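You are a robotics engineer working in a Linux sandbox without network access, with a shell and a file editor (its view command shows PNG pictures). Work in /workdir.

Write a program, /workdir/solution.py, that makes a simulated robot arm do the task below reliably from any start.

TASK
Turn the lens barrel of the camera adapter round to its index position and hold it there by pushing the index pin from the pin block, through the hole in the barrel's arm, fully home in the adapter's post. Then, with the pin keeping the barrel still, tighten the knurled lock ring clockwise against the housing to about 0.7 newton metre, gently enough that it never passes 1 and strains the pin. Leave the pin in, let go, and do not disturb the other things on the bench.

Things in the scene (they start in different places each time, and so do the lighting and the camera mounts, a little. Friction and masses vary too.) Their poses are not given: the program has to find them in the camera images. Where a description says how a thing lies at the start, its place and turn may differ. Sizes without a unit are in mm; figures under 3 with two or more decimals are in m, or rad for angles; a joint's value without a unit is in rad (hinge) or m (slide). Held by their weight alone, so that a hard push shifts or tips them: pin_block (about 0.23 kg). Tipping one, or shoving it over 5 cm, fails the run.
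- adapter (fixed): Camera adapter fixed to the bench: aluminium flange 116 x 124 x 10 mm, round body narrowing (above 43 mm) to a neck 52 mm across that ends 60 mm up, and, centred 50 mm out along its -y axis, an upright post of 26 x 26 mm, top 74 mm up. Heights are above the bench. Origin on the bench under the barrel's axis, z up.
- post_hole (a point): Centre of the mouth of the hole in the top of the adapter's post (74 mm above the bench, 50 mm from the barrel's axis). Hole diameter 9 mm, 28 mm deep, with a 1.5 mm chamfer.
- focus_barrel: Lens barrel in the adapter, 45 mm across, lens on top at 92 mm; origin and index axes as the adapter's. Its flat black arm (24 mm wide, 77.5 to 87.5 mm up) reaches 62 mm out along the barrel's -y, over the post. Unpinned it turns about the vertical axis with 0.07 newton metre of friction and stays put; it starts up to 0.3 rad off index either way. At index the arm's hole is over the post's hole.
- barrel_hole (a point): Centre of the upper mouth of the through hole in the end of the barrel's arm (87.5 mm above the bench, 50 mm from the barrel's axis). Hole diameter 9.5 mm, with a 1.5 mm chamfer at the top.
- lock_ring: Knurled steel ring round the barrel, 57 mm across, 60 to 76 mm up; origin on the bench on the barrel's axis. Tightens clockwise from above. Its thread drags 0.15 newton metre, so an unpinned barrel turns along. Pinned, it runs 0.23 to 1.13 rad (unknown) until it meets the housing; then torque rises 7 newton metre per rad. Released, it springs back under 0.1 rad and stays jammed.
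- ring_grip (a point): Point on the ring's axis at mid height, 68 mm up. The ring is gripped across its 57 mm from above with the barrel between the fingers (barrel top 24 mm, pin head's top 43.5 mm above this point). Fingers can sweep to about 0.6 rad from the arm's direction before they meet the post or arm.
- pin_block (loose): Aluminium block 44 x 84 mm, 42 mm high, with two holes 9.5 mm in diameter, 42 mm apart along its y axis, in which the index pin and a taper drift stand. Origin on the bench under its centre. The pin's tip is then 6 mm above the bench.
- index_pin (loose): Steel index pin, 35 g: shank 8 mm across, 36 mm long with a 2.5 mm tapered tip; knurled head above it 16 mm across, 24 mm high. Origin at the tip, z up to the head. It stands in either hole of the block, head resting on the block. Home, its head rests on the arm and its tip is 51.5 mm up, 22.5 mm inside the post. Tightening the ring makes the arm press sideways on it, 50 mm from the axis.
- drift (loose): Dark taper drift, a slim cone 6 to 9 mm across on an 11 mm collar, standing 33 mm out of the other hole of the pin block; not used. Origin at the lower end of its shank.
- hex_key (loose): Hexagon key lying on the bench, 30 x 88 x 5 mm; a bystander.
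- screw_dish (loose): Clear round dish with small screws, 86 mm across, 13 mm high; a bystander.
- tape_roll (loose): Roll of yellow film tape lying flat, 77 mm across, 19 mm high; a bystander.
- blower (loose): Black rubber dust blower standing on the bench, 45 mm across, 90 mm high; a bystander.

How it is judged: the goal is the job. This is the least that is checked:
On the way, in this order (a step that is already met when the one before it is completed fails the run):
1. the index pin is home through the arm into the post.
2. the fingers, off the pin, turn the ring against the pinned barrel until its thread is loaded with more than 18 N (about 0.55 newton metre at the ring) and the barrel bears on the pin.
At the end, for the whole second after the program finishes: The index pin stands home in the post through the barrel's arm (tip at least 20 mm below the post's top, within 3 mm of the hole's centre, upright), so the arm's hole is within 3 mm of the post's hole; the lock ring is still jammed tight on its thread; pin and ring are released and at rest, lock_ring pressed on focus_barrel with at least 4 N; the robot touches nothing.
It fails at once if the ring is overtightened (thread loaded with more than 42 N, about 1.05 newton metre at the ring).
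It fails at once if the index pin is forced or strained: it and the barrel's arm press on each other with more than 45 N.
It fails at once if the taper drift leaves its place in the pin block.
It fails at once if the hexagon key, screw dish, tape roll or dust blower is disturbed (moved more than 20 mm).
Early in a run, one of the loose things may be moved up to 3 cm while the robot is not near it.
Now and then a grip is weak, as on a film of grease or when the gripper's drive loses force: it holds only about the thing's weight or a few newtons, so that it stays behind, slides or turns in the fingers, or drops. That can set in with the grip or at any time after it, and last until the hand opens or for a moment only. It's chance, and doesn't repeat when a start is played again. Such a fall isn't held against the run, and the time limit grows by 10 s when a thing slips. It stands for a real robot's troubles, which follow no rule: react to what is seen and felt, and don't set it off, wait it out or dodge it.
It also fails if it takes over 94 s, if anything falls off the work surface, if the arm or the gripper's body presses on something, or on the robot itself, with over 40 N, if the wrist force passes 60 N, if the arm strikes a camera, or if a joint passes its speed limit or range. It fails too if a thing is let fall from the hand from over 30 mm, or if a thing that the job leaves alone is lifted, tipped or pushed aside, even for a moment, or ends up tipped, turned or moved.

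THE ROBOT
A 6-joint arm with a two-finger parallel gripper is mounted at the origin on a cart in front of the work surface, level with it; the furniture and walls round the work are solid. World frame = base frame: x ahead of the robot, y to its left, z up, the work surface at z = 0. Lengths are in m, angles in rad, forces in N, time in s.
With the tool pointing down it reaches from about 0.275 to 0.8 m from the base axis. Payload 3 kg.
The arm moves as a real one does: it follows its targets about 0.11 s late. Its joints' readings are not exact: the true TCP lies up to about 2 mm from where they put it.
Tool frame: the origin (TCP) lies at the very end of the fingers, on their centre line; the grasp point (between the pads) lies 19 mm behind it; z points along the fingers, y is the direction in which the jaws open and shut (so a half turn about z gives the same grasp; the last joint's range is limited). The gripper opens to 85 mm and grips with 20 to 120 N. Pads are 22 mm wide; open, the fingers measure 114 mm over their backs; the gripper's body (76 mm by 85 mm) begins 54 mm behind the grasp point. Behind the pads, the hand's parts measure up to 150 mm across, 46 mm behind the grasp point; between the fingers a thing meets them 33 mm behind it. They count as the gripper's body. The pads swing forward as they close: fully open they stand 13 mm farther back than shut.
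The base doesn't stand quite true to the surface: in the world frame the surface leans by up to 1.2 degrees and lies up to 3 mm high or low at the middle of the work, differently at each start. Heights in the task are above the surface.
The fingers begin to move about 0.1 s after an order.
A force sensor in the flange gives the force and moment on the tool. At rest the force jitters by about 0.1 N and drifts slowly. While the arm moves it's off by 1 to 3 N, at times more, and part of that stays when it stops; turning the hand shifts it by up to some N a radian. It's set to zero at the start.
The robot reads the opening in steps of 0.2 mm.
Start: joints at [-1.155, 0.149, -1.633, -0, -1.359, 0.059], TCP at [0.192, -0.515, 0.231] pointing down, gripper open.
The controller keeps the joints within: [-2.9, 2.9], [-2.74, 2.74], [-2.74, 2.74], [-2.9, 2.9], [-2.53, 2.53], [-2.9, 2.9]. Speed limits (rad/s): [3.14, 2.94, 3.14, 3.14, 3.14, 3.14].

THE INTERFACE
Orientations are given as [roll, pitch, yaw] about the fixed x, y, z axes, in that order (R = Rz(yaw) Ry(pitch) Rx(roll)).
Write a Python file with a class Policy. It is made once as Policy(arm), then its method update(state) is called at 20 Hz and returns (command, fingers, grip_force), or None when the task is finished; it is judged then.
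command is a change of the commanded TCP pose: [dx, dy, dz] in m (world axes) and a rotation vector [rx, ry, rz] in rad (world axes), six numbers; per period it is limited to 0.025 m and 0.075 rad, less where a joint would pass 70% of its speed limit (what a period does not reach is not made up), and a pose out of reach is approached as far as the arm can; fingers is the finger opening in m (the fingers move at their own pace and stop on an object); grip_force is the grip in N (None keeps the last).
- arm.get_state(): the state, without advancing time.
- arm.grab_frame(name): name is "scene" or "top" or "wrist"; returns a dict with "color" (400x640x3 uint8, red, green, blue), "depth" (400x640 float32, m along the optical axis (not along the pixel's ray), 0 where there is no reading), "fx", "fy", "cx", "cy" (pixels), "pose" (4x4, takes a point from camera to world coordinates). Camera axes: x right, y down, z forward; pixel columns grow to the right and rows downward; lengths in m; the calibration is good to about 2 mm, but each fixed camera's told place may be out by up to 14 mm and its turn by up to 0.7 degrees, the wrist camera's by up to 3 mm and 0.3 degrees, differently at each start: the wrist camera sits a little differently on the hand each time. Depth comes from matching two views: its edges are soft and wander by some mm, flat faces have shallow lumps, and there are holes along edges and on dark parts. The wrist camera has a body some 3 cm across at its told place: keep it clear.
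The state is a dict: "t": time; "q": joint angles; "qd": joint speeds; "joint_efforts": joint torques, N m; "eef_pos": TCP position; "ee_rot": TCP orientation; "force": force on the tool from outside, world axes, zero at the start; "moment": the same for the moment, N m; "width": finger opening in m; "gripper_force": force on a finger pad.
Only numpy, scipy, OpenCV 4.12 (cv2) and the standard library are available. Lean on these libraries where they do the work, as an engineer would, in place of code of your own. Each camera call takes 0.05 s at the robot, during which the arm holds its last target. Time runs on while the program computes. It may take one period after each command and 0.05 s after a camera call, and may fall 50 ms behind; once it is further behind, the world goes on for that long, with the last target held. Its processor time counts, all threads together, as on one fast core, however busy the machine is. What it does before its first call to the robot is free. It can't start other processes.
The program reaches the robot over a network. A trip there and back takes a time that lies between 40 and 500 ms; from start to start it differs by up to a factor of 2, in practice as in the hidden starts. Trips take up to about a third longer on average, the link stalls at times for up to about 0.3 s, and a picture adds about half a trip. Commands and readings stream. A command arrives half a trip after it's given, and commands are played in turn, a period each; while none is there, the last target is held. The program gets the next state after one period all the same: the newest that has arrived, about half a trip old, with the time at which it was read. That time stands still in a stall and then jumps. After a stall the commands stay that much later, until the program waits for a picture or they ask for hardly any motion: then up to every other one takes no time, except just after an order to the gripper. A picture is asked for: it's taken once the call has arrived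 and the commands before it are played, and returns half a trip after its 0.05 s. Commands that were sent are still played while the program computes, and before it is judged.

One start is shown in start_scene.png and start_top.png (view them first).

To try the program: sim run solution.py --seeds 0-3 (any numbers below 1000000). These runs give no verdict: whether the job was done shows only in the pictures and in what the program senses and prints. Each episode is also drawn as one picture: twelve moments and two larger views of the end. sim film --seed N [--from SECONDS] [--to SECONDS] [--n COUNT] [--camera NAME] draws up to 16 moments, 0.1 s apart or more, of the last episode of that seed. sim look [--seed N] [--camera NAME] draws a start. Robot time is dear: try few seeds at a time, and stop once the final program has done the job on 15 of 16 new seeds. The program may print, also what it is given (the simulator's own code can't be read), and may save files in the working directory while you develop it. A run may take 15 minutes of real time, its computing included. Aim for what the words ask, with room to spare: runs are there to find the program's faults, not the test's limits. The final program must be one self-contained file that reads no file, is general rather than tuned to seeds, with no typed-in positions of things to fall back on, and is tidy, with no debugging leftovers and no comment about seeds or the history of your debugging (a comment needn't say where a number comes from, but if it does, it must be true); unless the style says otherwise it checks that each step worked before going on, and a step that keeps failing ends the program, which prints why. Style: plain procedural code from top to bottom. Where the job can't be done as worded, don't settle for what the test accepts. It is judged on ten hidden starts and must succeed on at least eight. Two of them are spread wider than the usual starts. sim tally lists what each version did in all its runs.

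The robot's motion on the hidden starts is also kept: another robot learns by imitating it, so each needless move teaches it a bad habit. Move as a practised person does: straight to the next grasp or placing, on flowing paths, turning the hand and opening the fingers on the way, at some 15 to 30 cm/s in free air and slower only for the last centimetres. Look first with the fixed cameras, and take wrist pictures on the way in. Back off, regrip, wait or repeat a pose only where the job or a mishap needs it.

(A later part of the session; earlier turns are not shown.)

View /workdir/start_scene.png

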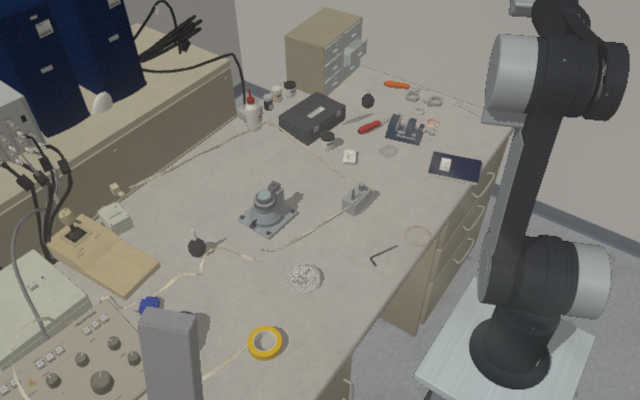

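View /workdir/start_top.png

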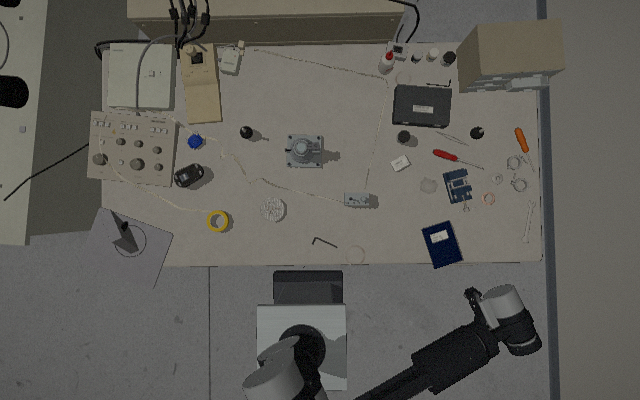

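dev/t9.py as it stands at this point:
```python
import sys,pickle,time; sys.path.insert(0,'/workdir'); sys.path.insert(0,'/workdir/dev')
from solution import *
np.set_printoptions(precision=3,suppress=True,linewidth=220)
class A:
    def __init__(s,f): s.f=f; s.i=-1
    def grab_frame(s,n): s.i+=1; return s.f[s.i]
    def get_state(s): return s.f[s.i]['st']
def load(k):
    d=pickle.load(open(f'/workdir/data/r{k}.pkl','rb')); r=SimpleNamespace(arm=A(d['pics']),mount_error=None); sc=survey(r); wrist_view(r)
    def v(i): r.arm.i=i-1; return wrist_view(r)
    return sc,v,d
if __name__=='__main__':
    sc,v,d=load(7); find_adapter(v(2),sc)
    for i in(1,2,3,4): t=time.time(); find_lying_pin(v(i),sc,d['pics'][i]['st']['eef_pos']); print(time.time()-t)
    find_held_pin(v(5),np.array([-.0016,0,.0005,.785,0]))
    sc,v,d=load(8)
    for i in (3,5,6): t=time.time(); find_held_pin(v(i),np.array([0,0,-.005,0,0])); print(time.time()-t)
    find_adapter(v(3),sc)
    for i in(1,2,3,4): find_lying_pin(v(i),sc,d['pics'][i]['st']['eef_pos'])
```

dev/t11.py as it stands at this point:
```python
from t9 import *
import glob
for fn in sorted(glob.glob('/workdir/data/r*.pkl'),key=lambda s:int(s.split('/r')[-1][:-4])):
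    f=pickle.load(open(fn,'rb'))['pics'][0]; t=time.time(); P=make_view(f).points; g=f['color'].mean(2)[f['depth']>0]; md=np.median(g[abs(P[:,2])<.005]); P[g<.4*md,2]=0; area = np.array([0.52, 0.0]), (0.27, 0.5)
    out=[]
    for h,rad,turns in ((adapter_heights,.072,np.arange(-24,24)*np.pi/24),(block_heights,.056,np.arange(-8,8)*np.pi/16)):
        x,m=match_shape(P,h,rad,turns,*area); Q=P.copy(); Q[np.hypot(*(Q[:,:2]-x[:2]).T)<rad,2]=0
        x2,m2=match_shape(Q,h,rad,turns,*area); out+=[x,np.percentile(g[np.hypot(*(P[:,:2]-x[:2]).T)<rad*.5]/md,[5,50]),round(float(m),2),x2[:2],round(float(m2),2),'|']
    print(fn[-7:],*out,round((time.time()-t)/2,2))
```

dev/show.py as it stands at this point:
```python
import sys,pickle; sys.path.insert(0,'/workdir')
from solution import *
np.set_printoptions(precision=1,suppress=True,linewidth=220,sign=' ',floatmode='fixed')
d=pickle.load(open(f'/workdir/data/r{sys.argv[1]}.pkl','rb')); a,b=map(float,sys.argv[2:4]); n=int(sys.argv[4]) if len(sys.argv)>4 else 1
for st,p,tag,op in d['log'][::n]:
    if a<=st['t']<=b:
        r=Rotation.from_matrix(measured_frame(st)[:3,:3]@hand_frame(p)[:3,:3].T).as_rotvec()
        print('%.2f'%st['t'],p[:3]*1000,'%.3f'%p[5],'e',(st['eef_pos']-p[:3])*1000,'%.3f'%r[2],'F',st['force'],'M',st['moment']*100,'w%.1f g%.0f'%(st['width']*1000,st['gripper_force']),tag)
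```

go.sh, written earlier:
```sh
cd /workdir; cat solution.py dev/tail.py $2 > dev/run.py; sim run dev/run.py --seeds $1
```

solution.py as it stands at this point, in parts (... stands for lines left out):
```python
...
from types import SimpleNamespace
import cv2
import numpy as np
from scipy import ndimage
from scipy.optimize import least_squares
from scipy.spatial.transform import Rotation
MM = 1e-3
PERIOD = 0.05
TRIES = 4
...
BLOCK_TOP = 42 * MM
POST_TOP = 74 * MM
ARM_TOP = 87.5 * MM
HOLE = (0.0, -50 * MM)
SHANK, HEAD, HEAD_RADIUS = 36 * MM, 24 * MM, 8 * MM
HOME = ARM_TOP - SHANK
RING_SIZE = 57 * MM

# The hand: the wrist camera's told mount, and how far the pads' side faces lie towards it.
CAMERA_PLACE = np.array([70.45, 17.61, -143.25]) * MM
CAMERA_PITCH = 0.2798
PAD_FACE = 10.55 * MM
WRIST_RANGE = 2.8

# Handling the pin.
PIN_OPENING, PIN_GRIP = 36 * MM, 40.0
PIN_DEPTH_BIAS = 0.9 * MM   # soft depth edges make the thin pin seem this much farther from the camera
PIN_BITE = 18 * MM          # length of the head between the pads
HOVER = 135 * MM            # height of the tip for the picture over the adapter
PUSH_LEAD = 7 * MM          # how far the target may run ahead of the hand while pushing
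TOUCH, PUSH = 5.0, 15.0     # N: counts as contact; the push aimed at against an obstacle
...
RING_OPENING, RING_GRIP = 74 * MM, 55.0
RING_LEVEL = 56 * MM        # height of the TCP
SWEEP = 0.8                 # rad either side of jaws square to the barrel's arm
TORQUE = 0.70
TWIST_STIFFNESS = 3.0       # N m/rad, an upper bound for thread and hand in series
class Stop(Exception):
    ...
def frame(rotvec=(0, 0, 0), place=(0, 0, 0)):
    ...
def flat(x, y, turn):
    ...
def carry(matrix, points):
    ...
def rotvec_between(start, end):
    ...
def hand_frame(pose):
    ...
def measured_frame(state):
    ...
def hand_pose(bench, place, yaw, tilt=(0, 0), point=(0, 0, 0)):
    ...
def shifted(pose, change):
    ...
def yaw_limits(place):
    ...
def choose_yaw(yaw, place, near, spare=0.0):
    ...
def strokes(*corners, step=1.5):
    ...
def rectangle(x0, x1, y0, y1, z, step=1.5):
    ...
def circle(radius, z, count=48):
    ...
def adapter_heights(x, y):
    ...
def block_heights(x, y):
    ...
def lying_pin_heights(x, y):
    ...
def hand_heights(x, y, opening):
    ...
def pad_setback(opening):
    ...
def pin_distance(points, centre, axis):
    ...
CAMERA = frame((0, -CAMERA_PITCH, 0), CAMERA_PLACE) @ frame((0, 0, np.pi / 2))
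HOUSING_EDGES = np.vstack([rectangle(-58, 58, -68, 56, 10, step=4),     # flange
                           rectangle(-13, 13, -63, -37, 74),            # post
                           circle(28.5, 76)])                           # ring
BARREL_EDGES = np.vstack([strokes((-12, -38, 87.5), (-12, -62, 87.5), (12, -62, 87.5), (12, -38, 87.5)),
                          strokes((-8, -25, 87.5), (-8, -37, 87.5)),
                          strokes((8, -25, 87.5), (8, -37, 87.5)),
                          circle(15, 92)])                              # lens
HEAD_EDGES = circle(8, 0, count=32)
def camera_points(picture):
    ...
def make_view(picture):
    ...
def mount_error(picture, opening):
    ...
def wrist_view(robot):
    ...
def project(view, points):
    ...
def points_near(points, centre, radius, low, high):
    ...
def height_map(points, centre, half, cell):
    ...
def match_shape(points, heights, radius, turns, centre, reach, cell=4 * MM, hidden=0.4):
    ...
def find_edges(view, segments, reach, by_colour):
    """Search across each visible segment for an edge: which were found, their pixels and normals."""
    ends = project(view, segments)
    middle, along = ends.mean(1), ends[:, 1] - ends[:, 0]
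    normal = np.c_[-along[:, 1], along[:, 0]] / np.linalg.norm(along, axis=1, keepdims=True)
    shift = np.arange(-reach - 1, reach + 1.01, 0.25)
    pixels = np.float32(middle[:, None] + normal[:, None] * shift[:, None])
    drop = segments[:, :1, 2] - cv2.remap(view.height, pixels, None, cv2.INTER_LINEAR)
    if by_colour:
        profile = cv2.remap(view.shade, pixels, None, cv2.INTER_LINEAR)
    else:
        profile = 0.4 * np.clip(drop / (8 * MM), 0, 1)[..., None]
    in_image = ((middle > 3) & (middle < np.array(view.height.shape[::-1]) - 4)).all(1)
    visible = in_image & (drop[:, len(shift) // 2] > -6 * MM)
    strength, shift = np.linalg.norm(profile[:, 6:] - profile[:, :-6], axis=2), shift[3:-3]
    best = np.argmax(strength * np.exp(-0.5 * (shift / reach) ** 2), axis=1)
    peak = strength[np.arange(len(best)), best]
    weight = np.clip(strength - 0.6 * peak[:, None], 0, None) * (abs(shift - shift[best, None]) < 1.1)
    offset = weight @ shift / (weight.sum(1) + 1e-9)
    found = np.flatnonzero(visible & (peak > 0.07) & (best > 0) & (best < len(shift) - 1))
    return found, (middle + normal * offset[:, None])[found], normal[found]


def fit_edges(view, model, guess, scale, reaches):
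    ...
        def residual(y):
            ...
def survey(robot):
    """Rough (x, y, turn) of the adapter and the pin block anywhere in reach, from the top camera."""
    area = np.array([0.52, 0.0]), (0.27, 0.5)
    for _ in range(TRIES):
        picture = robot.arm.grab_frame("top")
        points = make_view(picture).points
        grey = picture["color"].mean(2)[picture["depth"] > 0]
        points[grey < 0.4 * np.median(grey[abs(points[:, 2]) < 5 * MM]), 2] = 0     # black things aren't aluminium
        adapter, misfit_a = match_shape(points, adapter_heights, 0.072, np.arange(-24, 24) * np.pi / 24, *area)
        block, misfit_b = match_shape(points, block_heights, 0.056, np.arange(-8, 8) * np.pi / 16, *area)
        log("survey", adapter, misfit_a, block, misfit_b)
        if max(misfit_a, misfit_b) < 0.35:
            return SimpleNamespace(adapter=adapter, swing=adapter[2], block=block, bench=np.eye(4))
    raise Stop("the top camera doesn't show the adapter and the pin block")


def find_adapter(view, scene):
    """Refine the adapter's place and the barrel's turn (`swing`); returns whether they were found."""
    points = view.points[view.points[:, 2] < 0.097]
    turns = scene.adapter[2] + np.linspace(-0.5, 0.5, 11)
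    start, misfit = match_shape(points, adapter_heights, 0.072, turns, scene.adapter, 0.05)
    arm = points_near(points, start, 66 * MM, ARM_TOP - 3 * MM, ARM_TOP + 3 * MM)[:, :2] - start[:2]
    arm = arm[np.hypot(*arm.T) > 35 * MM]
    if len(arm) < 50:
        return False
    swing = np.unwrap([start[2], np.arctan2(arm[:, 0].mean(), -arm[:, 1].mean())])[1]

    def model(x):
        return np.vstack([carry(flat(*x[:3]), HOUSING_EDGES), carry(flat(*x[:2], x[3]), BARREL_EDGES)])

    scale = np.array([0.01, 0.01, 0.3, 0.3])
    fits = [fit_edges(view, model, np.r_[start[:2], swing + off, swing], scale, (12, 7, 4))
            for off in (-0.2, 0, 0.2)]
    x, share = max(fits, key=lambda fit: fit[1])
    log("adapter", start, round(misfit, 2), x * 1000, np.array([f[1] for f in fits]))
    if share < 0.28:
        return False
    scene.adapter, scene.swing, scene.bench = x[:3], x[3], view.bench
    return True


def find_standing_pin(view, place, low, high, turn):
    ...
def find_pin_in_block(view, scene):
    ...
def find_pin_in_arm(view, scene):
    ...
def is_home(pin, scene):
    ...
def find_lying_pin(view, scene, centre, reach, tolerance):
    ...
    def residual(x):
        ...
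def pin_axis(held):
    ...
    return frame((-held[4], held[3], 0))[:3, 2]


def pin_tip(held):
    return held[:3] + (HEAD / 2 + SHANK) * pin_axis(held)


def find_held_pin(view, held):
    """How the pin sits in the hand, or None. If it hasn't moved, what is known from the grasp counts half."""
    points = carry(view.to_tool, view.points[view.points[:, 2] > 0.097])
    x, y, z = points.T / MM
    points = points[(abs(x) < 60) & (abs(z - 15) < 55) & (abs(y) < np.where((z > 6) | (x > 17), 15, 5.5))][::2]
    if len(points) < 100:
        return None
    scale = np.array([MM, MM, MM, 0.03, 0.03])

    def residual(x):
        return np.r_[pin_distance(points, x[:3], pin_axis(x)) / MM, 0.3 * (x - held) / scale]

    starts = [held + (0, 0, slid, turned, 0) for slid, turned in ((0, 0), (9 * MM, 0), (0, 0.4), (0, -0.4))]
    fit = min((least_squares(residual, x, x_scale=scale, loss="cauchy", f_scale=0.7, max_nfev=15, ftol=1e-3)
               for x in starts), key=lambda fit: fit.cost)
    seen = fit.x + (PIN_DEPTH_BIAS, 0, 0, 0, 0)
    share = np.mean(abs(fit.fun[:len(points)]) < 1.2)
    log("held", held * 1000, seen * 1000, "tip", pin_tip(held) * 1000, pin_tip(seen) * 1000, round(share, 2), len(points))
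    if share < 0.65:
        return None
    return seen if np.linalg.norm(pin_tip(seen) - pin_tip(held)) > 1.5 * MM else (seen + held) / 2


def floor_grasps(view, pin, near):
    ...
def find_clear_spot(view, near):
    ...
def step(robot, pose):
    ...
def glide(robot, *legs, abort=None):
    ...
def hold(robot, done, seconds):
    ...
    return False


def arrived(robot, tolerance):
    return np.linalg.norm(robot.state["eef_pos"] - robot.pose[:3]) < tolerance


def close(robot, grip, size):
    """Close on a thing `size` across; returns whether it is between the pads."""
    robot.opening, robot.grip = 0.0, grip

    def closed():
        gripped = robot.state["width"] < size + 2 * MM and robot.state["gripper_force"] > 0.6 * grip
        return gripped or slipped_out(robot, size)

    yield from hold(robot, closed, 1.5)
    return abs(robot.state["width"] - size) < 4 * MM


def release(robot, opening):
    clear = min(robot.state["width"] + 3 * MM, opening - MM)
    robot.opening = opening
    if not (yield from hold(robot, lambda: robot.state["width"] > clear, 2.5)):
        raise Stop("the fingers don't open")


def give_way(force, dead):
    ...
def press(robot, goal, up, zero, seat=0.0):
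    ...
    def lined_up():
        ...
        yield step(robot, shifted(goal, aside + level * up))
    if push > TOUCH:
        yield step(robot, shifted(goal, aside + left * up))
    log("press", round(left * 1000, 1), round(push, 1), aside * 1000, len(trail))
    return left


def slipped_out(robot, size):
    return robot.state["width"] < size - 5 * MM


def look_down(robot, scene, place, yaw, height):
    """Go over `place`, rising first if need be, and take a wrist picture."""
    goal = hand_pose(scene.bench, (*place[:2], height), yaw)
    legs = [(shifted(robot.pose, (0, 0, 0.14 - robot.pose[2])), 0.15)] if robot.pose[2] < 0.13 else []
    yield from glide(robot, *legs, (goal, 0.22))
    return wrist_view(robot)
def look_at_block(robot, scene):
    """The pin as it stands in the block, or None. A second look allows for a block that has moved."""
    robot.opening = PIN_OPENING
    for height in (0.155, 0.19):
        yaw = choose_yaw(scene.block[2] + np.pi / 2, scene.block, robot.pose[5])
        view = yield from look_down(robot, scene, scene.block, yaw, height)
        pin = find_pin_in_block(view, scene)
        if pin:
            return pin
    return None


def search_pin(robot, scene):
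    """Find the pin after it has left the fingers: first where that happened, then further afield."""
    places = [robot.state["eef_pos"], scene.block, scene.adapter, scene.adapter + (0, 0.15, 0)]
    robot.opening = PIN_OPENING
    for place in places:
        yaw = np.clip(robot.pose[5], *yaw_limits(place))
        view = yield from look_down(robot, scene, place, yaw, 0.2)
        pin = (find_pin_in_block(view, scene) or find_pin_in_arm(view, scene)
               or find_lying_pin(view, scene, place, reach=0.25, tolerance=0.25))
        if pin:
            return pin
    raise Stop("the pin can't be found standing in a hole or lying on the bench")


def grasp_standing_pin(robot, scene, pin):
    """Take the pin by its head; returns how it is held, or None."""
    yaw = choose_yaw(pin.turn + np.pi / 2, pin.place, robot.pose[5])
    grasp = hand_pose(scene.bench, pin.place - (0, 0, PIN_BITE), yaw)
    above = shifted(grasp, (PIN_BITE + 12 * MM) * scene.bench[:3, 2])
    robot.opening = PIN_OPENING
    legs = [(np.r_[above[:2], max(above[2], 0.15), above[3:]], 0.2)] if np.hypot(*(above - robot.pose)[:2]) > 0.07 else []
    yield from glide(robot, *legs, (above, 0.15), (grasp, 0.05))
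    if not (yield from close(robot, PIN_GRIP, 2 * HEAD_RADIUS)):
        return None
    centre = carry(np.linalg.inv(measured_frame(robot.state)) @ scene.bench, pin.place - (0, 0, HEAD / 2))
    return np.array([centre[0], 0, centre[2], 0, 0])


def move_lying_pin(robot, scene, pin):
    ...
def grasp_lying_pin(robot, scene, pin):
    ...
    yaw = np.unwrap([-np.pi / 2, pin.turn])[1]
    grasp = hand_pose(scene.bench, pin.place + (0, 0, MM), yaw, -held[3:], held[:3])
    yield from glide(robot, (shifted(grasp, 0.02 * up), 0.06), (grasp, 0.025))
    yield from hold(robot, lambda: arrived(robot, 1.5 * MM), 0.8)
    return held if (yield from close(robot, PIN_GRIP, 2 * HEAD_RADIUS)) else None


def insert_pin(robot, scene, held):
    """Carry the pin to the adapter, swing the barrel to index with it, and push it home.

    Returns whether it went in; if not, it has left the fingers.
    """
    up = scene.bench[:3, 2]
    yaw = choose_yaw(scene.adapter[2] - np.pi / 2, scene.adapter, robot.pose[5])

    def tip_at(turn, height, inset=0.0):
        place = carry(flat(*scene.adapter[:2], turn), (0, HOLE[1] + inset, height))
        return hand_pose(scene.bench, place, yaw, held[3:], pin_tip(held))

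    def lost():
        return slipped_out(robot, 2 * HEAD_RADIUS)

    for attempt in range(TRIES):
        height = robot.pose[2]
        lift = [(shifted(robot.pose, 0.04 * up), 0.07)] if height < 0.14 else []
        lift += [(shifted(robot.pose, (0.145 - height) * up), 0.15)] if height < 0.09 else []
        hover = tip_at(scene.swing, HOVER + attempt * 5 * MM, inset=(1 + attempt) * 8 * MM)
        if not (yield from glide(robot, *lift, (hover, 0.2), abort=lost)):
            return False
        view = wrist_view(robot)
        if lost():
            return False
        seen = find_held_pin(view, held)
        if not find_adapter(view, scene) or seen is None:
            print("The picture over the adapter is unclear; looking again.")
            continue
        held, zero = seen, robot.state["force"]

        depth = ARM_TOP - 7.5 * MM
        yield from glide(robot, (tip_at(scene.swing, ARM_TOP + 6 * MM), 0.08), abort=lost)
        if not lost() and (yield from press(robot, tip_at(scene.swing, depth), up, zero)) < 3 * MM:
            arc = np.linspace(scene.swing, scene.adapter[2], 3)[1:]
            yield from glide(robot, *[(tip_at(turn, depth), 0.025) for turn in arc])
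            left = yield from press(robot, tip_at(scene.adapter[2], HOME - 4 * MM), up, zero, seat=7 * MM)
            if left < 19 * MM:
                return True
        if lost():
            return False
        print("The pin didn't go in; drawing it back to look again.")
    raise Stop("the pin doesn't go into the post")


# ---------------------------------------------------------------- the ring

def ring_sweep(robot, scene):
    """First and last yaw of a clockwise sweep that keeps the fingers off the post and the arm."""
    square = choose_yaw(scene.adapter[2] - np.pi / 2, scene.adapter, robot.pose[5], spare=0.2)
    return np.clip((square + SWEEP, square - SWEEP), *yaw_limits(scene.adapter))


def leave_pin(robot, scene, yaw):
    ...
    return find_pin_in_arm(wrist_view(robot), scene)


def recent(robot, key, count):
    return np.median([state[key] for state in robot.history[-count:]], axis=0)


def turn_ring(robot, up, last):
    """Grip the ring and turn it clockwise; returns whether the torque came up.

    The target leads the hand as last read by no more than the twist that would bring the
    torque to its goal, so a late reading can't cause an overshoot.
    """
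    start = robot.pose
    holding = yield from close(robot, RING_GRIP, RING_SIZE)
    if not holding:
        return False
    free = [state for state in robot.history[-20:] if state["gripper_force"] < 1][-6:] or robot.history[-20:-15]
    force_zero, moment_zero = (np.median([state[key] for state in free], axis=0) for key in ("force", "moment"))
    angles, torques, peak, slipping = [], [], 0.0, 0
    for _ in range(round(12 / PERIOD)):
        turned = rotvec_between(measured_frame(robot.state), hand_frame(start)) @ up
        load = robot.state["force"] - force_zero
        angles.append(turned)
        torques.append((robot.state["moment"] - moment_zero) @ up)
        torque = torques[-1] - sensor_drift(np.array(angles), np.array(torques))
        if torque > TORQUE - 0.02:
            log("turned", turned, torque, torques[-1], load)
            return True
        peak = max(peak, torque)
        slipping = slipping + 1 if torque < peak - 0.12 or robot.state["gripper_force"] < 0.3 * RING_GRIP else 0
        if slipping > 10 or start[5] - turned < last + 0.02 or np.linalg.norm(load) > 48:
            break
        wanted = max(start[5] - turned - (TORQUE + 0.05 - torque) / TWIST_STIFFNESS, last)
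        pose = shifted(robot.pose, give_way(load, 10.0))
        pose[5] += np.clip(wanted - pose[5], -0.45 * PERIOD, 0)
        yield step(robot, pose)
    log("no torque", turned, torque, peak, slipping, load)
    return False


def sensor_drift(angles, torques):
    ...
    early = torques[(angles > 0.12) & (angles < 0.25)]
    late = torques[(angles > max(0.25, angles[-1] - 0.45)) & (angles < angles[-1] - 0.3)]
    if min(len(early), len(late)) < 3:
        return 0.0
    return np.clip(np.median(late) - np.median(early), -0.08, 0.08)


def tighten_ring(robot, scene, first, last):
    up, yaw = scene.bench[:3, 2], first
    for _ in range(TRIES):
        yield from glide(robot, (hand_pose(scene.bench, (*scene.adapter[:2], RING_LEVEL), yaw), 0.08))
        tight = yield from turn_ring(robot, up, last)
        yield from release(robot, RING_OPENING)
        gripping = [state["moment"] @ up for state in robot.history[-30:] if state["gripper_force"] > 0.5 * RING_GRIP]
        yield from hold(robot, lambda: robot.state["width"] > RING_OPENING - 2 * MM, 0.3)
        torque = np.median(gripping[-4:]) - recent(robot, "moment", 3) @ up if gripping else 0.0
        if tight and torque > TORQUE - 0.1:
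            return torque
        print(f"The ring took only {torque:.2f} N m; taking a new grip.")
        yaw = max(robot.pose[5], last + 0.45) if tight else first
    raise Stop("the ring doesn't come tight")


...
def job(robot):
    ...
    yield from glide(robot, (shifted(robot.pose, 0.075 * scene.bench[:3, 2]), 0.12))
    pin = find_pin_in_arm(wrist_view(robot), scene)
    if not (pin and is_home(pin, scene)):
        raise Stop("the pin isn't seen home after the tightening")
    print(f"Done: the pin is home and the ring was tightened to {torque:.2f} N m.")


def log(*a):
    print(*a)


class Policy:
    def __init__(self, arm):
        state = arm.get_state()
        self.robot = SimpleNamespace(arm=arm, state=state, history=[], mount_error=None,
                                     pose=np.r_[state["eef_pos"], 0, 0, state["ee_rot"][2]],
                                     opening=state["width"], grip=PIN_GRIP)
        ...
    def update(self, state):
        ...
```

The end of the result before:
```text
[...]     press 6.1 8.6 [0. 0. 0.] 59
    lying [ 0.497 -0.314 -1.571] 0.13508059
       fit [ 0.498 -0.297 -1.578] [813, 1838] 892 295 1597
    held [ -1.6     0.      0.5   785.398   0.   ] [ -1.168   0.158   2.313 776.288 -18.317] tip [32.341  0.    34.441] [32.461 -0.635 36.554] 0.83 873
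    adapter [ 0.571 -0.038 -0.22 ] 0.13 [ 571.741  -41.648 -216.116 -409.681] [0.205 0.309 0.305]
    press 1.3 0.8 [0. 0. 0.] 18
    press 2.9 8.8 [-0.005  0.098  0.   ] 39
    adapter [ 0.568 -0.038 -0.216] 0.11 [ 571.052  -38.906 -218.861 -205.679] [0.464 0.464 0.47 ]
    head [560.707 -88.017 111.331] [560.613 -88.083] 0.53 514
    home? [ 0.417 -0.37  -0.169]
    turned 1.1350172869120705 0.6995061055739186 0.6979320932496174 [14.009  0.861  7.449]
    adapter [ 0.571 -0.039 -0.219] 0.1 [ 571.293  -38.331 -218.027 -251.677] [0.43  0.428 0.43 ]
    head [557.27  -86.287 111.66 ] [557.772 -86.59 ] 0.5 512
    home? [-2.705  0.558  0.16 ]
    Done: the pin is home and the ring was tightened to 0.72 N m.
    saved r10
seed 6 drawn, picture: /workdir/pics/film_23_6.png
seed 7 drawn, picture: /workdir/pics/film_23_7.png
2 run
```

```bash
cd /workdir; cat > dev/t12.py <<'E'
from t9 import *
import solution as S
S.log=lambda *a:None
for k,idx in ((11,[2,6,7,8,9]),(10,[2,6,7]),(0,[2,3,4]),(1,[2,3,4]),(2,[2,3,4]),(3,[2,3,4]),(4,[2,3,4]),(5,[2,3,4])):
    sc,v,d=load(k); out=[]
    for i in idx:
        ok=find_adapter(v(i),sc); out.append(np.r_[sc.adapter[:2]*1000,sc.adapter[2]*50] if ok else np.zeros(3))
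    print(k,out[-1].round(1),*[(o-out[-1]).round(1) for o in out[:-1]])
E
cd dev; python3 t12.py; cd ..; python3 - <<'E'
s=open('solution.py').read()
def rep(a,b):
    global s
    assert a in s,a
    s=s.replace(a,b)
rep("""    found = np.flatnonzero(visible""","""    if not by_colour:       # where a side face shows, the step is found part way down it
        outward = np.sign(profile[rows, best + 6, 0] - profile[rows, best, 0])
        down = ((project(view, segments.mean(1) - (0, 0, EDGE_STEP / 2)) - middle) * normal).sum(1)
        offset -= outward * np.maximum(outward * down, 0)
    found = np.flatnonzero(visible""")
rep("    peak = strength[np.arange(len(best)), best]","    rows = np.arange(len(best))\n    peak = strength[rows, best]")
rep("drop / (8 * MM)","drop / EDGE_STEP")
rep("# Handling the pin.","EDGE_STEP = 8 * MM          # drop in height that makes an edge in a depth picture\n\n# Handling the pin.")
open('solution.py','w').write(s)
E
cd dev; echo; python3 t12.py
```

```text
11 [ 651.4 -215.3   -5. ] [-0.9  3.4  0.3] [-651.4  215.3    5. ] [-0.2 -1.7 -0.1] [-0.1 -1.7 -0.1]
10 [571.5 -42.5 -10.8] [-0.6  3.8 -0.2] [-571.5   42.5   10.8]
0 [ 692.5 -138.6  -19.3] [-0.  -0.4  0. ] [ 0.4  0.1 -0.1]
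1 [657.9 -99.   17.9] [ 0.1 -0.1  0.2] [ 0.4 -0.1  0.1]
2 [608.  -89.1 -17.2] [-0.1 -0.7  0.5] [0.  0.  0.2]
3 [612.7 -99.3  -9.3] [ 0.  -0.3  0.2] [ 0.5 -0.   0.6]
4 [ 622.6 -106.6    2.7] [ 0.8 -0.7  0.2] [0.1 0.2 0.3]
5 [653.7 -50.3 -16.4] [ 0.5 -0.1 -0.3] [ 0.4 -0.8 -0.2]

11 [ 651.6 -213.8   -4.9] [-1.1  2.3  0.3] [-651.6  213.8    4.9] [-0.1 -0.3 -0.2] [-0.  -0.4 -0.2]
10 [572.3 -39.3 -10.7] [-1.1  1.2 -0.3] [-572.3   39.3   10.7]
0 [ 692.5 -138.6  -19.3] [0.2 0.2 0. ] [ 0.3  0.2 -0.4]
1 [658.  -98.9  18.2] [-0.1  0.1 -0. ] [ 0.2 -0.1 -0.3]
2 [608.  -89.  -17.2] [-0.  -0.   0.5] [-0.1 -0.1 -0.3]
3 [612.7 -99.3  -9.3] [0.1 0.1 0.1] [ 0.3 -0.1  0.4]
4 [ 622.6 -106.6    2.7] [0.7 0.  0.3] [-0.   0.2  0.1]
5 [653.8 -50.3 -16.3] [ 0.6  0.2 -0.4] [ 0.2 -0.7 -0.4]
```

```bash
cd /workdir; python3 - <<'E'
import re
s=open('solution.py').read()
def rep(a,b):
    global s
    assert a in s,a
    s=s.replace(a,b)
def repl(a,b,new):
    global s
    i=s.index(a); j=s.index(b,i); s=s[:i]+new+s[j:]
rep('def log(*a):\n    print(*a)\n\n\n','')
s=re.sub(r'^ *log\(.*\n','',s,flags=re.M)
rep("start, misfit = match_shape(points, adapter_heights","start, _ = match_shape(points, adapter_heights")
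rep("share < 0.28","share < 0.23")
rep("grey < 0.4 * np","grey < 0.35 * np")
rep("max(misfit_a, misfit_b) < 0.35","max(misfit_a, misfit_b) < 0.4")
repl('def close(robot','def release','''def close(robot, grip, size):
    """Close on a thing `size` across; returns whether it is firmly between the pads."""
    robot.opening, robot.grip = 0.0, grip
    yield from hold(robot, lambda: robot.state["width"] < size + 2 * MM, 2.0)
    yield from hold(robot, lambda: robot.state["gripper_force"] > 0.6 * grip or slipped_out(robot, size), 0.6)
    return robot.state["gripper_force"] > 0.6 * grip and abs(robot.state["width"] - size) < 4 * MM


''')
rep('''def slipped_out(robot, size):
    return robot.state["width"] < size - 5 * MM


''','')
rep('def close(robot','''def slipped_out(robot, size):
    return robot.state["width"] < size - 5 * MM


def close(robot''')
rep('''    legs = [(np.r_[above[:2], max(above[2], 0.15), above[3:]], 0.2)] if np.hypot(*(above - robot.pose)[:2]) > 0.07 else []
    yield from glide(robot, *legs, (above, 0.15), (grasp, 0.05))
    if not (yield from close(robot, PIN_GRIP, 2 * HEAD_RADIUS)):
        return None
''','''    far = np.hypot(*(above - robot.pose)[:2]) > 0.07
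    across = [(shifted(above, (0, 0, 0.16 - above[2])), 0.2)] if far else []
    yield from glide(robot, *across, (above, 0.15), (grasp, 0.05))
    if not (yield from close(robot, PIN_GRIP, 2 * HEAD_RADIUS)):
        return None
''')
rep('''    robot.opening = PIN_OPENING
    for place in places:''','''    yield from release(robot, max(robot.opening, PIN_OPENING))
    for place in places:''')
rep('''    yaw = choose_yaw(scene.adapter[2] - np.pi / 2, scene.adapter, robot.pose[5])

    def tip_at(turn, height, inset=0.0):
        place = carry(flat(*scene.adapter[:2], turn), (0, HOLE[1] + inset, height))
        return''','''    yaw = square_yaw(scene)

    def tip_at(turn, height):
        place = carry(flat(*scene.adapter[:2], turn), (*HOLE, height))
        return''')
rep('''        hover = tip_at(scene.swing, HOVER + attempt * 5 * MM, inset=(1 + attempt) * 8 * MM)
''','''        unhide = (1 + attempt) * 8 * MM * np.array([-np.cos(yaw), -np.sin(yaw), 0])    # away from the camera's side
        hover = shifted(tip_at(scene.swing, HOVER + attempt * 5 * MM), unhide)
''')
rep('''def insert_pin''','''def square_yaw(scene):
    """Jaws square to the barrel's arm, with the camera on the post's side if the last joint allows."""
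    outward = np.unwrap([yaw_limits(scene.adapter).mean(), scene.adapter[2] - np.pi / 2])[1]
    return choose_yaw(outward, scene.adapter, outward, spare=0.2)


def insert_pin''')
repl('def ring_sweep','def turn_ring','''def ring_sweep(scene):
    """First and last yaw of a clockwise sweep that keeps the fingers off the post and the arm."""
    return np.clip(square_yaw(scene) + np.array([SWEEP, -SWEEP]), *yaw_limits(scene.adapter))


def over_ring(scene, height, yaw):
    return hand_pose(scene.bench, (*scene.adapter[:2], height), yaw)


def leave_pin(robot, scene):
    """Let go, move over the ring, and return the pin if it is seen standing in the arm."""
    yield from release(robot, RING_OPENING)
    back = shifted(robot.pose, -0.025 * hand_frame(robot.pose)[:3, 2])
    yield from glide(robot, (back, 0.1), (over_ring(scene, 0.13, ring_sweep(scene)[0]), 0.15))
    return find_pin_in_arm(wrist_view(robot), scene)


''')
rep('''    holding = yield from close(robot, RING_GRIP, RING_SIZE)
    if not holding:
        return False
    free = [state for state in robot.history[-20:] if state["gripper_force"] < 1][-6:] or robot.history[-20:-15]
''','''    if not (yield from close(robot, RING_GRIP, RING_SIZE)):
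        return False
    free = [state for state in robot.history if state["width"] > RING_SIZE + 2 * MM][-6:]
''')
repl('def tighten_ring','class Policy','''def tighten_ring(robot, scene):
    """Tighten the ring and let go; returns the torque, read as the drop in moment on letting go."""
    up = scene.bench[:3, 2]
    yaw, last = ring_sweep(scene)
    robot.opening = RING_OPENING
    if robot.pose[2] > 0.15:
        yield from glide(robot, (over_ring(scene, 0.14, yaw), 0.2))
    for _ in range(TRIES):
        yield from glide(robot, (over_ring(scene, RING_LEVEL, yaw), 0.08))
        tight = yield from turn_ring(robot, up, last)
        yield from release(robot, RING_OPENING)
        yield from hold(robot, lambda: robot.state["width"] > RING_OPENING - 2 * MM, 0.6)
        if tight:
            loaded = [state["moment"] @ up for state in robot.history if state["gripper_force"] > 0.5 * RING_GRIP]
            torque = np.median(loaded[-5:]) - np.median([state["moment"] @ up for state in robot.history[-3:]])
            if torque > TORQUE - 0.1:
                return torque
        print("The ring isn't tight yet; taking a new grip.")
        yaw = max(robot.pose[5], last + 0.45) if tight else ring_sweep(scene)[0]
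    raise Stop("the ring doesn't come tight")


# ----------------------------------------------------------------- the job

def job(robot):
    scene = survey(robot)
    pin = (yield from look_at_block(robot, scene)) or (yield from search_pin(robot, scene))

    for _ in range(TRIES):
        held = yield from (grasp_lying_pin if pin.lying else grasp_standing_pin)(robot, scene, pin)
        inserted = held is not None and (yield from insert_pin(robot, scene, held))
        pin = (yield from leave_pin(robot, scene)) if inserted else None
        pin = pin or (yield from search_pin(robot, scene))
        if is_home(pin, scene):
            break
        print("The pin isn't home; fetching it again.")
    else:
        raise Stop("the pin keeps slipping")

    torque = yield from tighten_ring(robot, scene)

    yield from glide(robot, (shifted(robot.pose, 0.075 * scene.bench[:3, 2]), 0.12))
    pin = find_pin_in_arm(wrist_view(robot), scene)
    if not (pin and is_home(pin, scene)):
        raise Stop("the pin isn't seen home after the tightening")
    print(f"Done: the pin is home and the ring was tightened to {torque:.2f} N m.")


''')
open('solution.py','w').write(s)
E
cat >> dev/tail.py <<'E'
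def _wrap(name,fmt):
    f=globals()[name]
    def g(*a,**k):
        r=f(*a,**k); print(' ',name,fmt(a,r)); return r
    globals()[name]=g
def _wrapg(name,fmt):
    f=globals()[name]
    def g(*a,**k):
        r=yield from f(*a,**k); print(' ',name,'t=%.1f'%a[0].state['t'],fmt(a,r)); return r
    g.__name__=name; g.__code__=g.__code__.replace(co_name='_'+name)
    globals()[name]=g
_wrap('is_home',lambda a,r:(r,(a[0].place-carry(flat(*a[1].adapter),(*HOLE,ARM_TOP+HEAD)))*1000,round(a[1].swing-a[1].adapter[2],3)))
_wrap('find_held_pin',lambda a,r:(pin_tip(a[1])*1000,None if r is None else pin_tip(r)*1000))
_wrap('find_adapter',lambda a,r:(r,a[1].adapter,round(a[1].swing-a[1].adapter[2],3)))
_wrapg('press',lambda a,r:round(r*1000,1))
E
cat > dev/inj_again.py <<'E'
_tr=turn_ring; _n=[0]
def turn_ring(robot,up,last):
    r=yield from _tr(robot,up,last); _n[0]+=1
    return r and _n[0]>1
E
awk 'length>120' solution.py; python3 -m pyflakes solution.py 2>/dev/null; wc -l solution.py; sed -i 's/.4\*md/.35*md/' dev/t11.py; (cd dev; python3 t11.py); bash dev/go.sh 9 dev/inj_again.py; python3 dev/show.py 12 15.5 26 2 | cut -c1-150
```

```text
    legs = [(shifted(grasp, 0.13 * up), 0.12), (shifted(lay, 0.13 * up), 0.2), (shifted(lay, 0.015 * up), 0.12), (lay, 0.02)]
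891 solution.py
/r0.pkl [ 0.696 -0.136 -0.262] [0.415 0.746] 0.09 [ 0.492 -0.232] 0.38 | [ 0.496 -0.244  0.   ] [0.59  1.031] 0.09 [0.636 0.484] 0.34 | 0.12
/r1.pkl [ 0.652 -0.08   0.524] [0.318 0.742] 0.08 [ 0.544 -0.268] 0.36 | [ 0.548 -0.256 -0.196] [0.373 0.969] 0.13 [0.636 0.5  ] 0.35 | 0.11
/r2.pkl [ 0.6   -0.084 -0.262] [0.451 0.765] 0.04 [ 0.416 -0.272] 0.38 | [ 0.42  -0.256 -0.196] [0.541 1.03 ] 0.11 [0.644 0.488] 0.37 | 0.11
/r3.pkl [ 0.616 -0.1   -0.262] [0.333 0.752] 0.07 [ 0.492 -0.336] 0.36 | [ 0.492 -0.32  -0.196] [0.665 1.084] 0.07 [0.628 0.492] 0.34 | 0.11
/r4.pkl [ 0.628 -0.12   0.131] [0.52  0.887] 0.08 [ 0.532 -0.264] 0.34 | [ 0.528 -0.276 -0.196] [0.651 1.112] 0.08 [0.632 0.472] 0.35 | 0.11
/r5.pkl [ 0.664 -0.044 -0.262] [0.359 0.747] 0.08 [ 0.612 -0.232] 0.32 | [ 0.608 -0.244  0.   ] [0.482 0.976] 0.13 [0.636 0.496] 0.35 | 0.11
/r6.pkl [ 0.576 -0.04  -0.262] [0.448 0.775] 0.06 [ 0.424 -0.184] 0.38 | [ 0.42  -0.172  0.393] [0.365 1.056] 0.1 [0.644 0.492] 0.35 | 0.11
/r7.pkl [ 0.652 -0.22   0.   ] [0.455 0.761] 0.08 [ 0.504 -0.18 ] 0.33 | [ 0.496 -0.196 -0.393] [0.689 1.081] 0.1 [0.62  0.488] 0.36 | 0.11
/r8.pkl [ 0.648 -0.048  0.262] [0.407 0.783] 0.06 [ 0.584 -0.188] 0.32 | [ 0.58  -0.2   -0.196] [0.6   1.123] 0.11 [0.648 0.488] 0.36 | 0.11
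/r9.pkl [ 0.648 -0.048  0.262] [0.407 0.783] 0.06 [ 0.584 -0.188] 0.32 | [ 0.58  -0.2   -0.196] [0.6   1.123] 0.11 [0.648 0.488] 0.36 | 0.11
r10.pkl [ 0.576 -0.04  -0.262] [0.448 0.775] 0.06 [ 0.424 -0.184] 0.38 | [ 0.42  -0.172  0.393] [0.365 1.056] 0.1 [0.644 0.492] 0.35 | 0.11
r11.pkl [ 0.652 -0.22   0.   ] [0.455 0.761] 0.08 [ 0.504 -0.18 ] 0.33 | [ 0.496 -0.196 -0.393] [0.689 1.081] 0.1 [0.62  0.488] 0.36 | 0.11
seed 9: ran (24.44 s, 0.57 s of it while the program computed)
  peaks (forces smoothed over 0.04 s; joint_speed as a share of its limit): {'wrist_N': 42.33, 'joint_speed': 0.4}
  printed:
      find_held_pin (array([-0.245,  0.   , 42.558]), array([-0.084, -0.186, 42.389]))
      find_adapter (True, array([0.578, 0.005, 0.22 ]), np.float64(0.171))
      press t=9.0 1.0
      press t=12.0 3.5
      find_adapter (True, array([0.578, 0.005, 0.219]), np.float64(0.012))
      is_home (np.True_, array([ 0.382, -0.204, -0.339]), np.float64(0.012))
    The ring isn't tight yet; taking a new grip.
      find_adapter (True, array([0.578, 0.005, 0.218]), np.float64(-0.019))
      is_home (np.True_, array([-2.632,  0.01 ,  0.139]), np.float64(-0.019))
    Done: the pin is home and the ring was tightened to 0.69 N m.
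    saved r12
seed 9 drawn, picture: /workdir/pics/film_24_9.png
1 run
15.57 [ 579.1    5.7   55.6] -0.552 e [-0.3  1.0  1.0] 0.001 F [ 0.5  1.4 -0.7] M [-0.9  0.3 -0.9] w74.0 g0 tighten_ring/turn_ring/turn_ring/close/hol
15.68 [ 579.1    5.7   55.6] -0.552 e [-0.1  1.0  0.4] 0.001 F [ 0.5  1.5 -0.8] M [-2.1 -1.0 -1.1] w70.5 g0 tighten_ring/turn_ring/turn_ring/close/hol
15.77 [ 579.1    5.7   55.6] -0.552 e [-0.1  0.9  0.5] 0.002 F [-5.3 -7.1 10.7] M [-193.8  116.6    0.2] w57.5 g6 tighten_ring/turn_ring/turn_ring/clo
15.85 [ 579.1    5.6   56.2] -0.597 e [-0.1  0.7  0.1] 0.046 F [-12.7 -13.1  37.8] M [-353.3  280.8   -3.4] w55.4 g56 tighten_ring/turn_ring/turn_ring
15.95 [ 579.0    5.5   56.9] -0.642 e [-0.0  0.8 -0.6] 0.091 F [-12.8 -12.3  37.1] M [-323.3  278.8   -0.4] w55.4 g56 tighten_ring/turn_ring/turn_ring
16.07 [ 578.9    5.4   57.6] -0.687 e [ 0.0  0.8 -1.3] 0.136 F [-12.7 -12.6  37.6] M [-327.1  279.0   -0.7] w55.4 g56 tighten_ring/turn_ring/turn_ring
16.16 [ 578.9    5.3   58.3] -0.732 e [ 0.1  0.9 -2.0] 0.181 F [-12.9 -12.6  37.4] M [-328.2  280.0   -0.9] w55.4 g56 tighten_ring/turn_ring/turn_ring
16.27 [ 578.8    5.2   59.1] -0.777 e [ 0.2  1.0 -2.7] 0.197 F [-13.2 -12.6  37.9] M [-323.6  279.4    9.7] w55.4 g56 tighten_ring/turn_ring/turn_ring
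16.37 [ 578.7    5.1   59.8] -0.797 e [ 0.3  1.1 -3.4] 0.181 F [-11.8 -12.5  37.3] M [-314.0  261.9   22.7] w55.4 g56 tighten_ring/turn_ring/turn_ring
16.47 [ 578.7    5.1   60.4] -0.840 e [ 0.2  1.2 -4.1] 0.179 F [ -9.1 -11.2  35.4] M [-295.6  211.5   23.4] w55.4 g56 tighten_ring/turn_ring/turn_ring
16.57 [ 578.7    5.0   61.0] -0.878 e [ 0.2  1.3 -4.7] 0.173 F [ -6.0 -12.6  33.8] M [-275.5  160.0   24.7] w55.4 g56 tighten_ring/turn_ring/turn_ring
16.68 [ 578.7    4.9   61.7] -0.923 e [ 0.1  1.4 -5.3] 0.170 F [ -5.8 -10.4  34.2] M [-261.0  147.9   23.7] w55.4 g56 tighten_ring/turn_ring/turn_ring
16.77 [ 578.7    4.9   62.0] -0.968 e [ 0.1  1.4 -5.5] 0.186 F [ -2.7 -11.3  20.4] M [-252.4   82.0   21.2] w55.2 g55 tighten_ring/turn_ring/turn_ring
16.86 [ 578.7    4.8   62.3] -0.999 e [ 0.1  1.5 -5.7] 0.187 F [ -1.8 -10.5  17.8] M [-247.3   78.7   21.5] w55.2 g54 tighten_ring/turn_ring/turn_ring
16.98 [ 578.7    4.8   62.3] -1.034 e [ 0.0  1.5 -5.7] 0.177 F [  0.7 -10.8  10.2] M [-230.2   14.7   24.7] w55.2 g56 tighten_ring/turn_ring/turn_ring
17.07 [ 578.7    4.7   62.3] -1.073 e [ 0.0  1.6 -5.6] 0.176 F [ 0.7 -9.9  7.0] M [-226.9   10.2   24.8] w55.2 g56 tighten_ring/turn_ring/turn_ring
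17.18 [ 578.7    4.7   62.3] -1.106 e [ 0.0  1.6 -5.5] 0.162 F [ 4.5 -9.3  2.6] M [-210.4  -44.1   23.6] w55.2 g57 tighten_ring/turn_ring/turn_ring
17.25 [ 578.7    4.7   62.3] -1.151 e [ 0.0  1.7 -5.5] 0.180 F [ 3.8 -9.5  1.6] M [-205.9  -47.6   23.2] w55.2 g57 tighten_ring/turn_ring/turn_ring
17.37 [ 578.7    4.7   62.3] -1.191 e [ 0.0  1.7 -5.5] 0.180 F [ 5.2 -9.7  1.2] M [-198.6  -51.2   23.9] w55.2 g58 tighten_ring/turn_ring/turn_ring
17.48 [ 578.7    4.7   62.3] -1.202 e [ 0.0  1.7 -5.5] 0.151 F [ 5.5 -7.8  1.7] M [-176.0  -61.8   32.3] w55.2 g58 tighten_ring/turn_ring/turn_ring
17.57 [ 578.7    4.7   62.3] -1.207 e [ 0.0  1.8 -5.5] 0.124 F [ 6.1 -7.6  0.5] M [-160.1  -73.0   40.1] w55.2 g58 tighten_ring/turn_ring/turn_ring
17.66 [ 578.7    4.7   62.3] -1.216 e [ 0.1  1.8 -5.5] 0.096 F [ 6.7 -6.4  0.7] M [-138.4  -87.2   48.5] w55.2 g58 tighten_ring/turn_ring/turn_ring
17.75 [ 578.7    4.7   62.3] -1.229 e [ 0.1  1.8 -5.5] 0.071 F [ 8.4 -5.4  0.2] M [-116.9 -102.8   56.5] w55.2 g58 tighten_ring/turn_ring/turn_ring
17.85 [ 578.7    4.7   62.3] -1.247 e [ 0.1  1.8 -5.5] 0.064 F [ 8.6 -4.7 -0.7] M [-104.3 -112.2   58.9] w55.2 g58 tighten_ring/turn_ring/turn_ring
17.96 [ 578.7    4.7   62.3] -1.250 e [ 0.1  1.8 -5.5] 0.055 F [ 9.0 -4.1 -0.3] M [ -96.9 -117.4   61.3] w55.2 g58 tighten_ring/turn_ring/turn_ring
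18.06 [ 578.7    4.7   62.3] -1.255 e [ 0.1  1.8 -5.5] 0.052 F [ 9.6 -4.2 -0.6] M [ -92.0 -121.1   62.7] w55.2 g58 tighten_ring/turn_ring/turn_ring
18.17 [ 578.7    4.7   62.3] -1.255 e [ 0.1  1.9 -5.5] 0.039 F [ 9.3 -3.7 -0.8] M [ -85.0 -126.3   67.2] w55.2 g58 tighten_ring/turn_ring/turn_ring
18.27 [ 578.7    4.7   62.3] -1.257 e [ 0.1  1.9 -5.5] 0.027 F [10.3 -3.5 -0.4] M [ -78.2 -132.9   70.6] w55.2 g58 tighten_ring/turn_ring/turn_ring
18.37 [ 578.7    4.7   62.3] -1.261 e [ 0.1  1.9 -5.5] 0.024 F [10.4 -3.1 -1.1] M [ -73.7 -136.7   71.9] w55.2 g58 tighten_ring/release/hold
18.44 [ 578.7    4.7   62.3] -1.261 e [ 0.1  1.9 -5.5] 0.019 F [10.6 -3.1 -1.0] M [ -70.5 -139.0   72.1] w55.2 g58 tighten_ring/release/hold
18.57 [ 578.7    4.7   62.3] -1.261 e [ 0.1  1.9 -5.5] 0.016 F [10.9 -2.6 -1.3] M [ -69.6 -139.9   73.0] w55.2 g58 tighten_ring/release/hold
18.68 [ 578.7    4.7   62.3] -1.261 e [ 0.1  1.9 -5.5] 0.013 F [11.0 -2.6 -1.6] M [ -68.7 -140.9   73.4] w55.2 g58 tighten_ring/release/hold
18.75 [ 578.7    4.7   62.3] -1.261 e [ 0.1  1.9 -5.5] 0.011 F [11.3 -2.4 -1.4] M [ -66.6 -142.9   74.2] w55.2 g58 tighten_ring/release/hold
18.87 [ 578.7    4.7   62.3] -1.261 e [-0.7  1.9 -5.5] 0.006 F [ 0.2 -0.7  0.1] M [-2.1 -3.9  0.2] w69.2 g0 tighten_ring/hold
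18.98 [ 578.7    4.7   62.1] -1.236 e [-1.2  1.8 -3.9] -0.020 F [-0.4 -0.4 -0.6] M [-0.3  0.5 -0.2] w74.0 g0 tighten_ring/glide
19.07 [ 578.8    4.8   61.4] -1.165 e [-1.1  1.7 -1.5] -0.092 F [ 0.1 -1.3 -1.1] M [-1.2 -0.3 -0.1] w74.0 g0 tighten_ring/glide
19.18 [ 578.8    4.9   60.4] -1.058 e [-1.0  1.1  0.6] -0.200 F [-0.2 -0.7 -0.8] M [-0.3  0.8 -1.9] w74.0 g0 tighten_ring/glide
19.27 [ 578.9    5.1   59.2] -0.930 e [-1.1  0.2  2.3] -0.330 F [ 0.6 -0.2 -1.5] M [-2.9  0.4 -0.9] w74.0 g0 tighten_ring/glide
19.37 [ 579.0    5.3   57.9] -0.798 e [-1.2 -0.5  3.8] -0.448 F [ 0.1 -0.2 -1.1] M [-1.9  0.1 -0.4] w74.0 g0 tighten_ring/glide
19.46 [ 579.1    5.5   56.8] -0.681 e [-1.2 -0.7  4.9] -0.517 F [-0.5  0.5 -0.3] M [ 1.1 -1.3  1.1] w74.0 g0 tighten_ring/glide
19.56 [ 579.1    5.6   56.0] -0.596 e [-1.3 -0.9  5.7] -0.515 F [-0.3  0.1 -0.8] M [-0.9 -0.9 -0.0] w74.0 g0 tighten_ring/glide
19.67 [ 579.1    5.7   55.6] -0.555 e [-1.3 -0.9  6.1] -0.432 F [-0.6  0.6 -0.9] M [-1.4 -1.2  1.5] w74.0 g0 tighten_ring/glide
19.76 [ 579.1    5.7   55.6] -0.552 e [-1.3 -0.9  6.1] -0.319 F [-0.1  0.5  0.2] M [-1.4 -0.9  0.7] w74.0 g0 tighten_ring/turn_ring/turn_ring/close/ho
19.86 [ 579.1    5.7   55.6] -0.552 e [-1.3 -0.9  6.1] -0.197 F [-0.5  2.5 -0.9] M [-3.2  0.3  0.3] w74.0 g0 tighten_ring/turn_ring/turn_ring/close/ho
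19.97 [ 579.1    5.7   55.6] -0.552 e [-0.4 -0.9  6.1] -0.092 F [-0.2  1.7 -0.3] M [-0.6 -0.8 -0.5] w74.0 g0 tighten_ring/turn_ring/turn_ring/close/ho
20.04 [ 579.1    5.7   55.6] -0.552 e [-0.2 -0.8  6.1] -0.043 F [-0.0  1.7 -0.9] M [-3.0 -2.1 -0.1] w74.0 g0 tighten_ring/turn_ring/turn_ring/close/ho
20.18 [ 579.1    5.7   55.6] -0.552 e [ 0.3 -0.8  5.8] -0.010 F [ 0.0  1.5 -0.9] M [-1.6 -1.5 -0.9] w72.5 g0 tighten_ring/turn_ring/turn_ring/close/ho
20.27 [ 579.1    5.7   55.6] -0.552 e [ 0.4 -0.8  4.1] -0.004 F [-0.1  1.2 -0.5] M [-1.0 -0.8 -0.5] w59.9 g0 tighten_ring/turn_ring/turn_ring/close/ho
20.38 [ 579.1    5.7   56.2] -0.597 e [ 1.0 -0.6  3.4] 0.042 F [-8.8 13.4 31.5] M [239.3 148.7  -3.6] w55.1 g55 tighten_ring/turn_ring/turn_ring
20.46 [ 579.1    5.7   56.7] -0.642 e [ 1.0 -0.6  2.8] 0.087 F [-8.8 12.7 32.6] M [228.9 140.1  -3.0] w55.1 g55 tighten_ring/turn_ring/turn_ring
20.57 [ 579.1    5.8   57.3] -0.687 e [ 1.0 -0.6  2.3] 0.132 F [-9.2 12.4 32.7] M [229.6 142.5  -1.8] w55.1 g55 tighten_ring/turn_ring/turn_ring
20.68 [ 579.1    5.8   57.9] -0.732 e [ 1.0 -0.7  1.7] 0.177 F [-8.5 12.6 32.5] M [ 228.4  143.0    3.9] w55.1 g55 tighten_ring/turn_ring/turn_ring
20.77 [ 579.1    5.8   58.5] -0.732 e [ 1.0 -0.7  1.1] 0.149 F [-7.6 12.1 31.4] M [ 218.3  137.5   35.9] w55.1 g55 tighten_ring/turn_ring/turn_ring
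20.84 [ 579.1    5.9   59.0] -0.732 e [ 1.0 -0.7  0.5] 0.122 F [-6.9 12.7 32.6] M [ 217.9  134.0   42.2] w55.1 g55 tighten_ring/turn_ring/turn_ring
20.86 [ 579.1    5.9   59.6] -0.732 e [ 1.0 -0.7 -0.0] 0.115 F [-7.3 12.9 33.0] M [ 217.0  134.9   44.4] w55.1 g55 tighten_ring/turn_ring/turn_ring
21.06 [ 579.1    5.9   59.9] -0.732 e [ 1.0 -0.8 -0.3] 0.029 F [-6.6 13.1 30.9] M [ 207.8  132.3   64.5] w55.1 g55 tighten_ring/release/hold
21.14 [ 579.1    5.9   59.9] -0.732 e [ 1.0 -0.7 -0.3] 0.012 F [-6.9 13.4 31.0] M [ 208.2  136.9   65.9] w55.1 g55 tighten_ring/release/hold
21.26 [ 579.1    5.9   59.9] -0.732 e [ 1.0 -0.7 -0.3] 0.005 F [-4.9 13.7 30.1] M [ 217.6   92.3   66.5] w55.1 g55 tighten_ring/release/hold
21.36 [ 579.1    5.9   59.9] -0.732 e [ 1.0 -0.7 -0.2] 0.004 F [-4.0 13.6 24.0] M [ 219.8   78.0   65.8] w55.1 g54 tighten_ring/release/hold
21.45 [ 579.1    5.9   59.9] -0.732 e [ 1.0 -0.7 -0.2] 0.003 F [-4.3 13.7 24.1] M [ 220.4   78.3   65.2] w55.1 g54 tighten_ring/release/hold
21.57 [ 579.1    5.9   59.9] -0.732 e [ 0.8 -1.2 -0.4] 0.001 F [ 0.8 -1.6 -0.4] M [-17.3  -7.0  -1.5] w61.0 g0 tighten_ring/hold
21.66 [ 579.2    5.9   61.0] -0.732 e [ 0.7 -1.0 -1.6] 0.001 F [-0.7  1.0 -1.2] M [-4.3  0.4  0.6] w73.3 g0 glide
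21.77 [ 579.3    6.0   69.1] -0.732 e [-0.1 -1.1 -9.7] -0.001 F [-0.5  0.4 -0.7] M [-4.1 -0.6  0.7] w74.0 g0 glide
21.87 [ 579.5    6.1   83.6] -0.732 e [ -0.6  -1.3 -24.2] -0.001 F [-0.4  1.2 -0.9] M [-2.1 -2.1  1.8] w74.0 g0 glide
21.97 [ 579.7    6.2  101.2] -0.732 e [ -1.0  -1.4 -41.8] -0.002 F [-0.3  1.3 -1.0] M [-2.7 -0.8  1.3] w74.0 g0 glide
22.07 [ 579.9    6.4  118.0] -0.732 e [ -1.3  -1.6 -58.5] -0.002 F [ 0.2  1.1 -0.9] M [-2.6 -0.1  0.3] w74.0 g0 glide
22.17 [ 580.1    6.4  130.1] -0.732 e [ -2.7  -1.7 -70.5] -0.002 F [-0.6  1.2 -1.1] M [ 0.2 -0.9 -0.0] w74.0 g0 glide
22.24 [ 580.1    6.5  134.9] -0.732 e [ -3.8  -1.9 -71.6] -0.002 F [-0.9  0.3 -2.3] M [-1.0 -0.7  1.3] w74.0 g0 glide
22.38 [ 580.1    6.5  134.9] -0.732 e [ -2.1  -1.8 -51.8] -0.002 F [-0.5  1.7 -0.0] M [-1.9 -1.9  0.8] w74.0 g0
```

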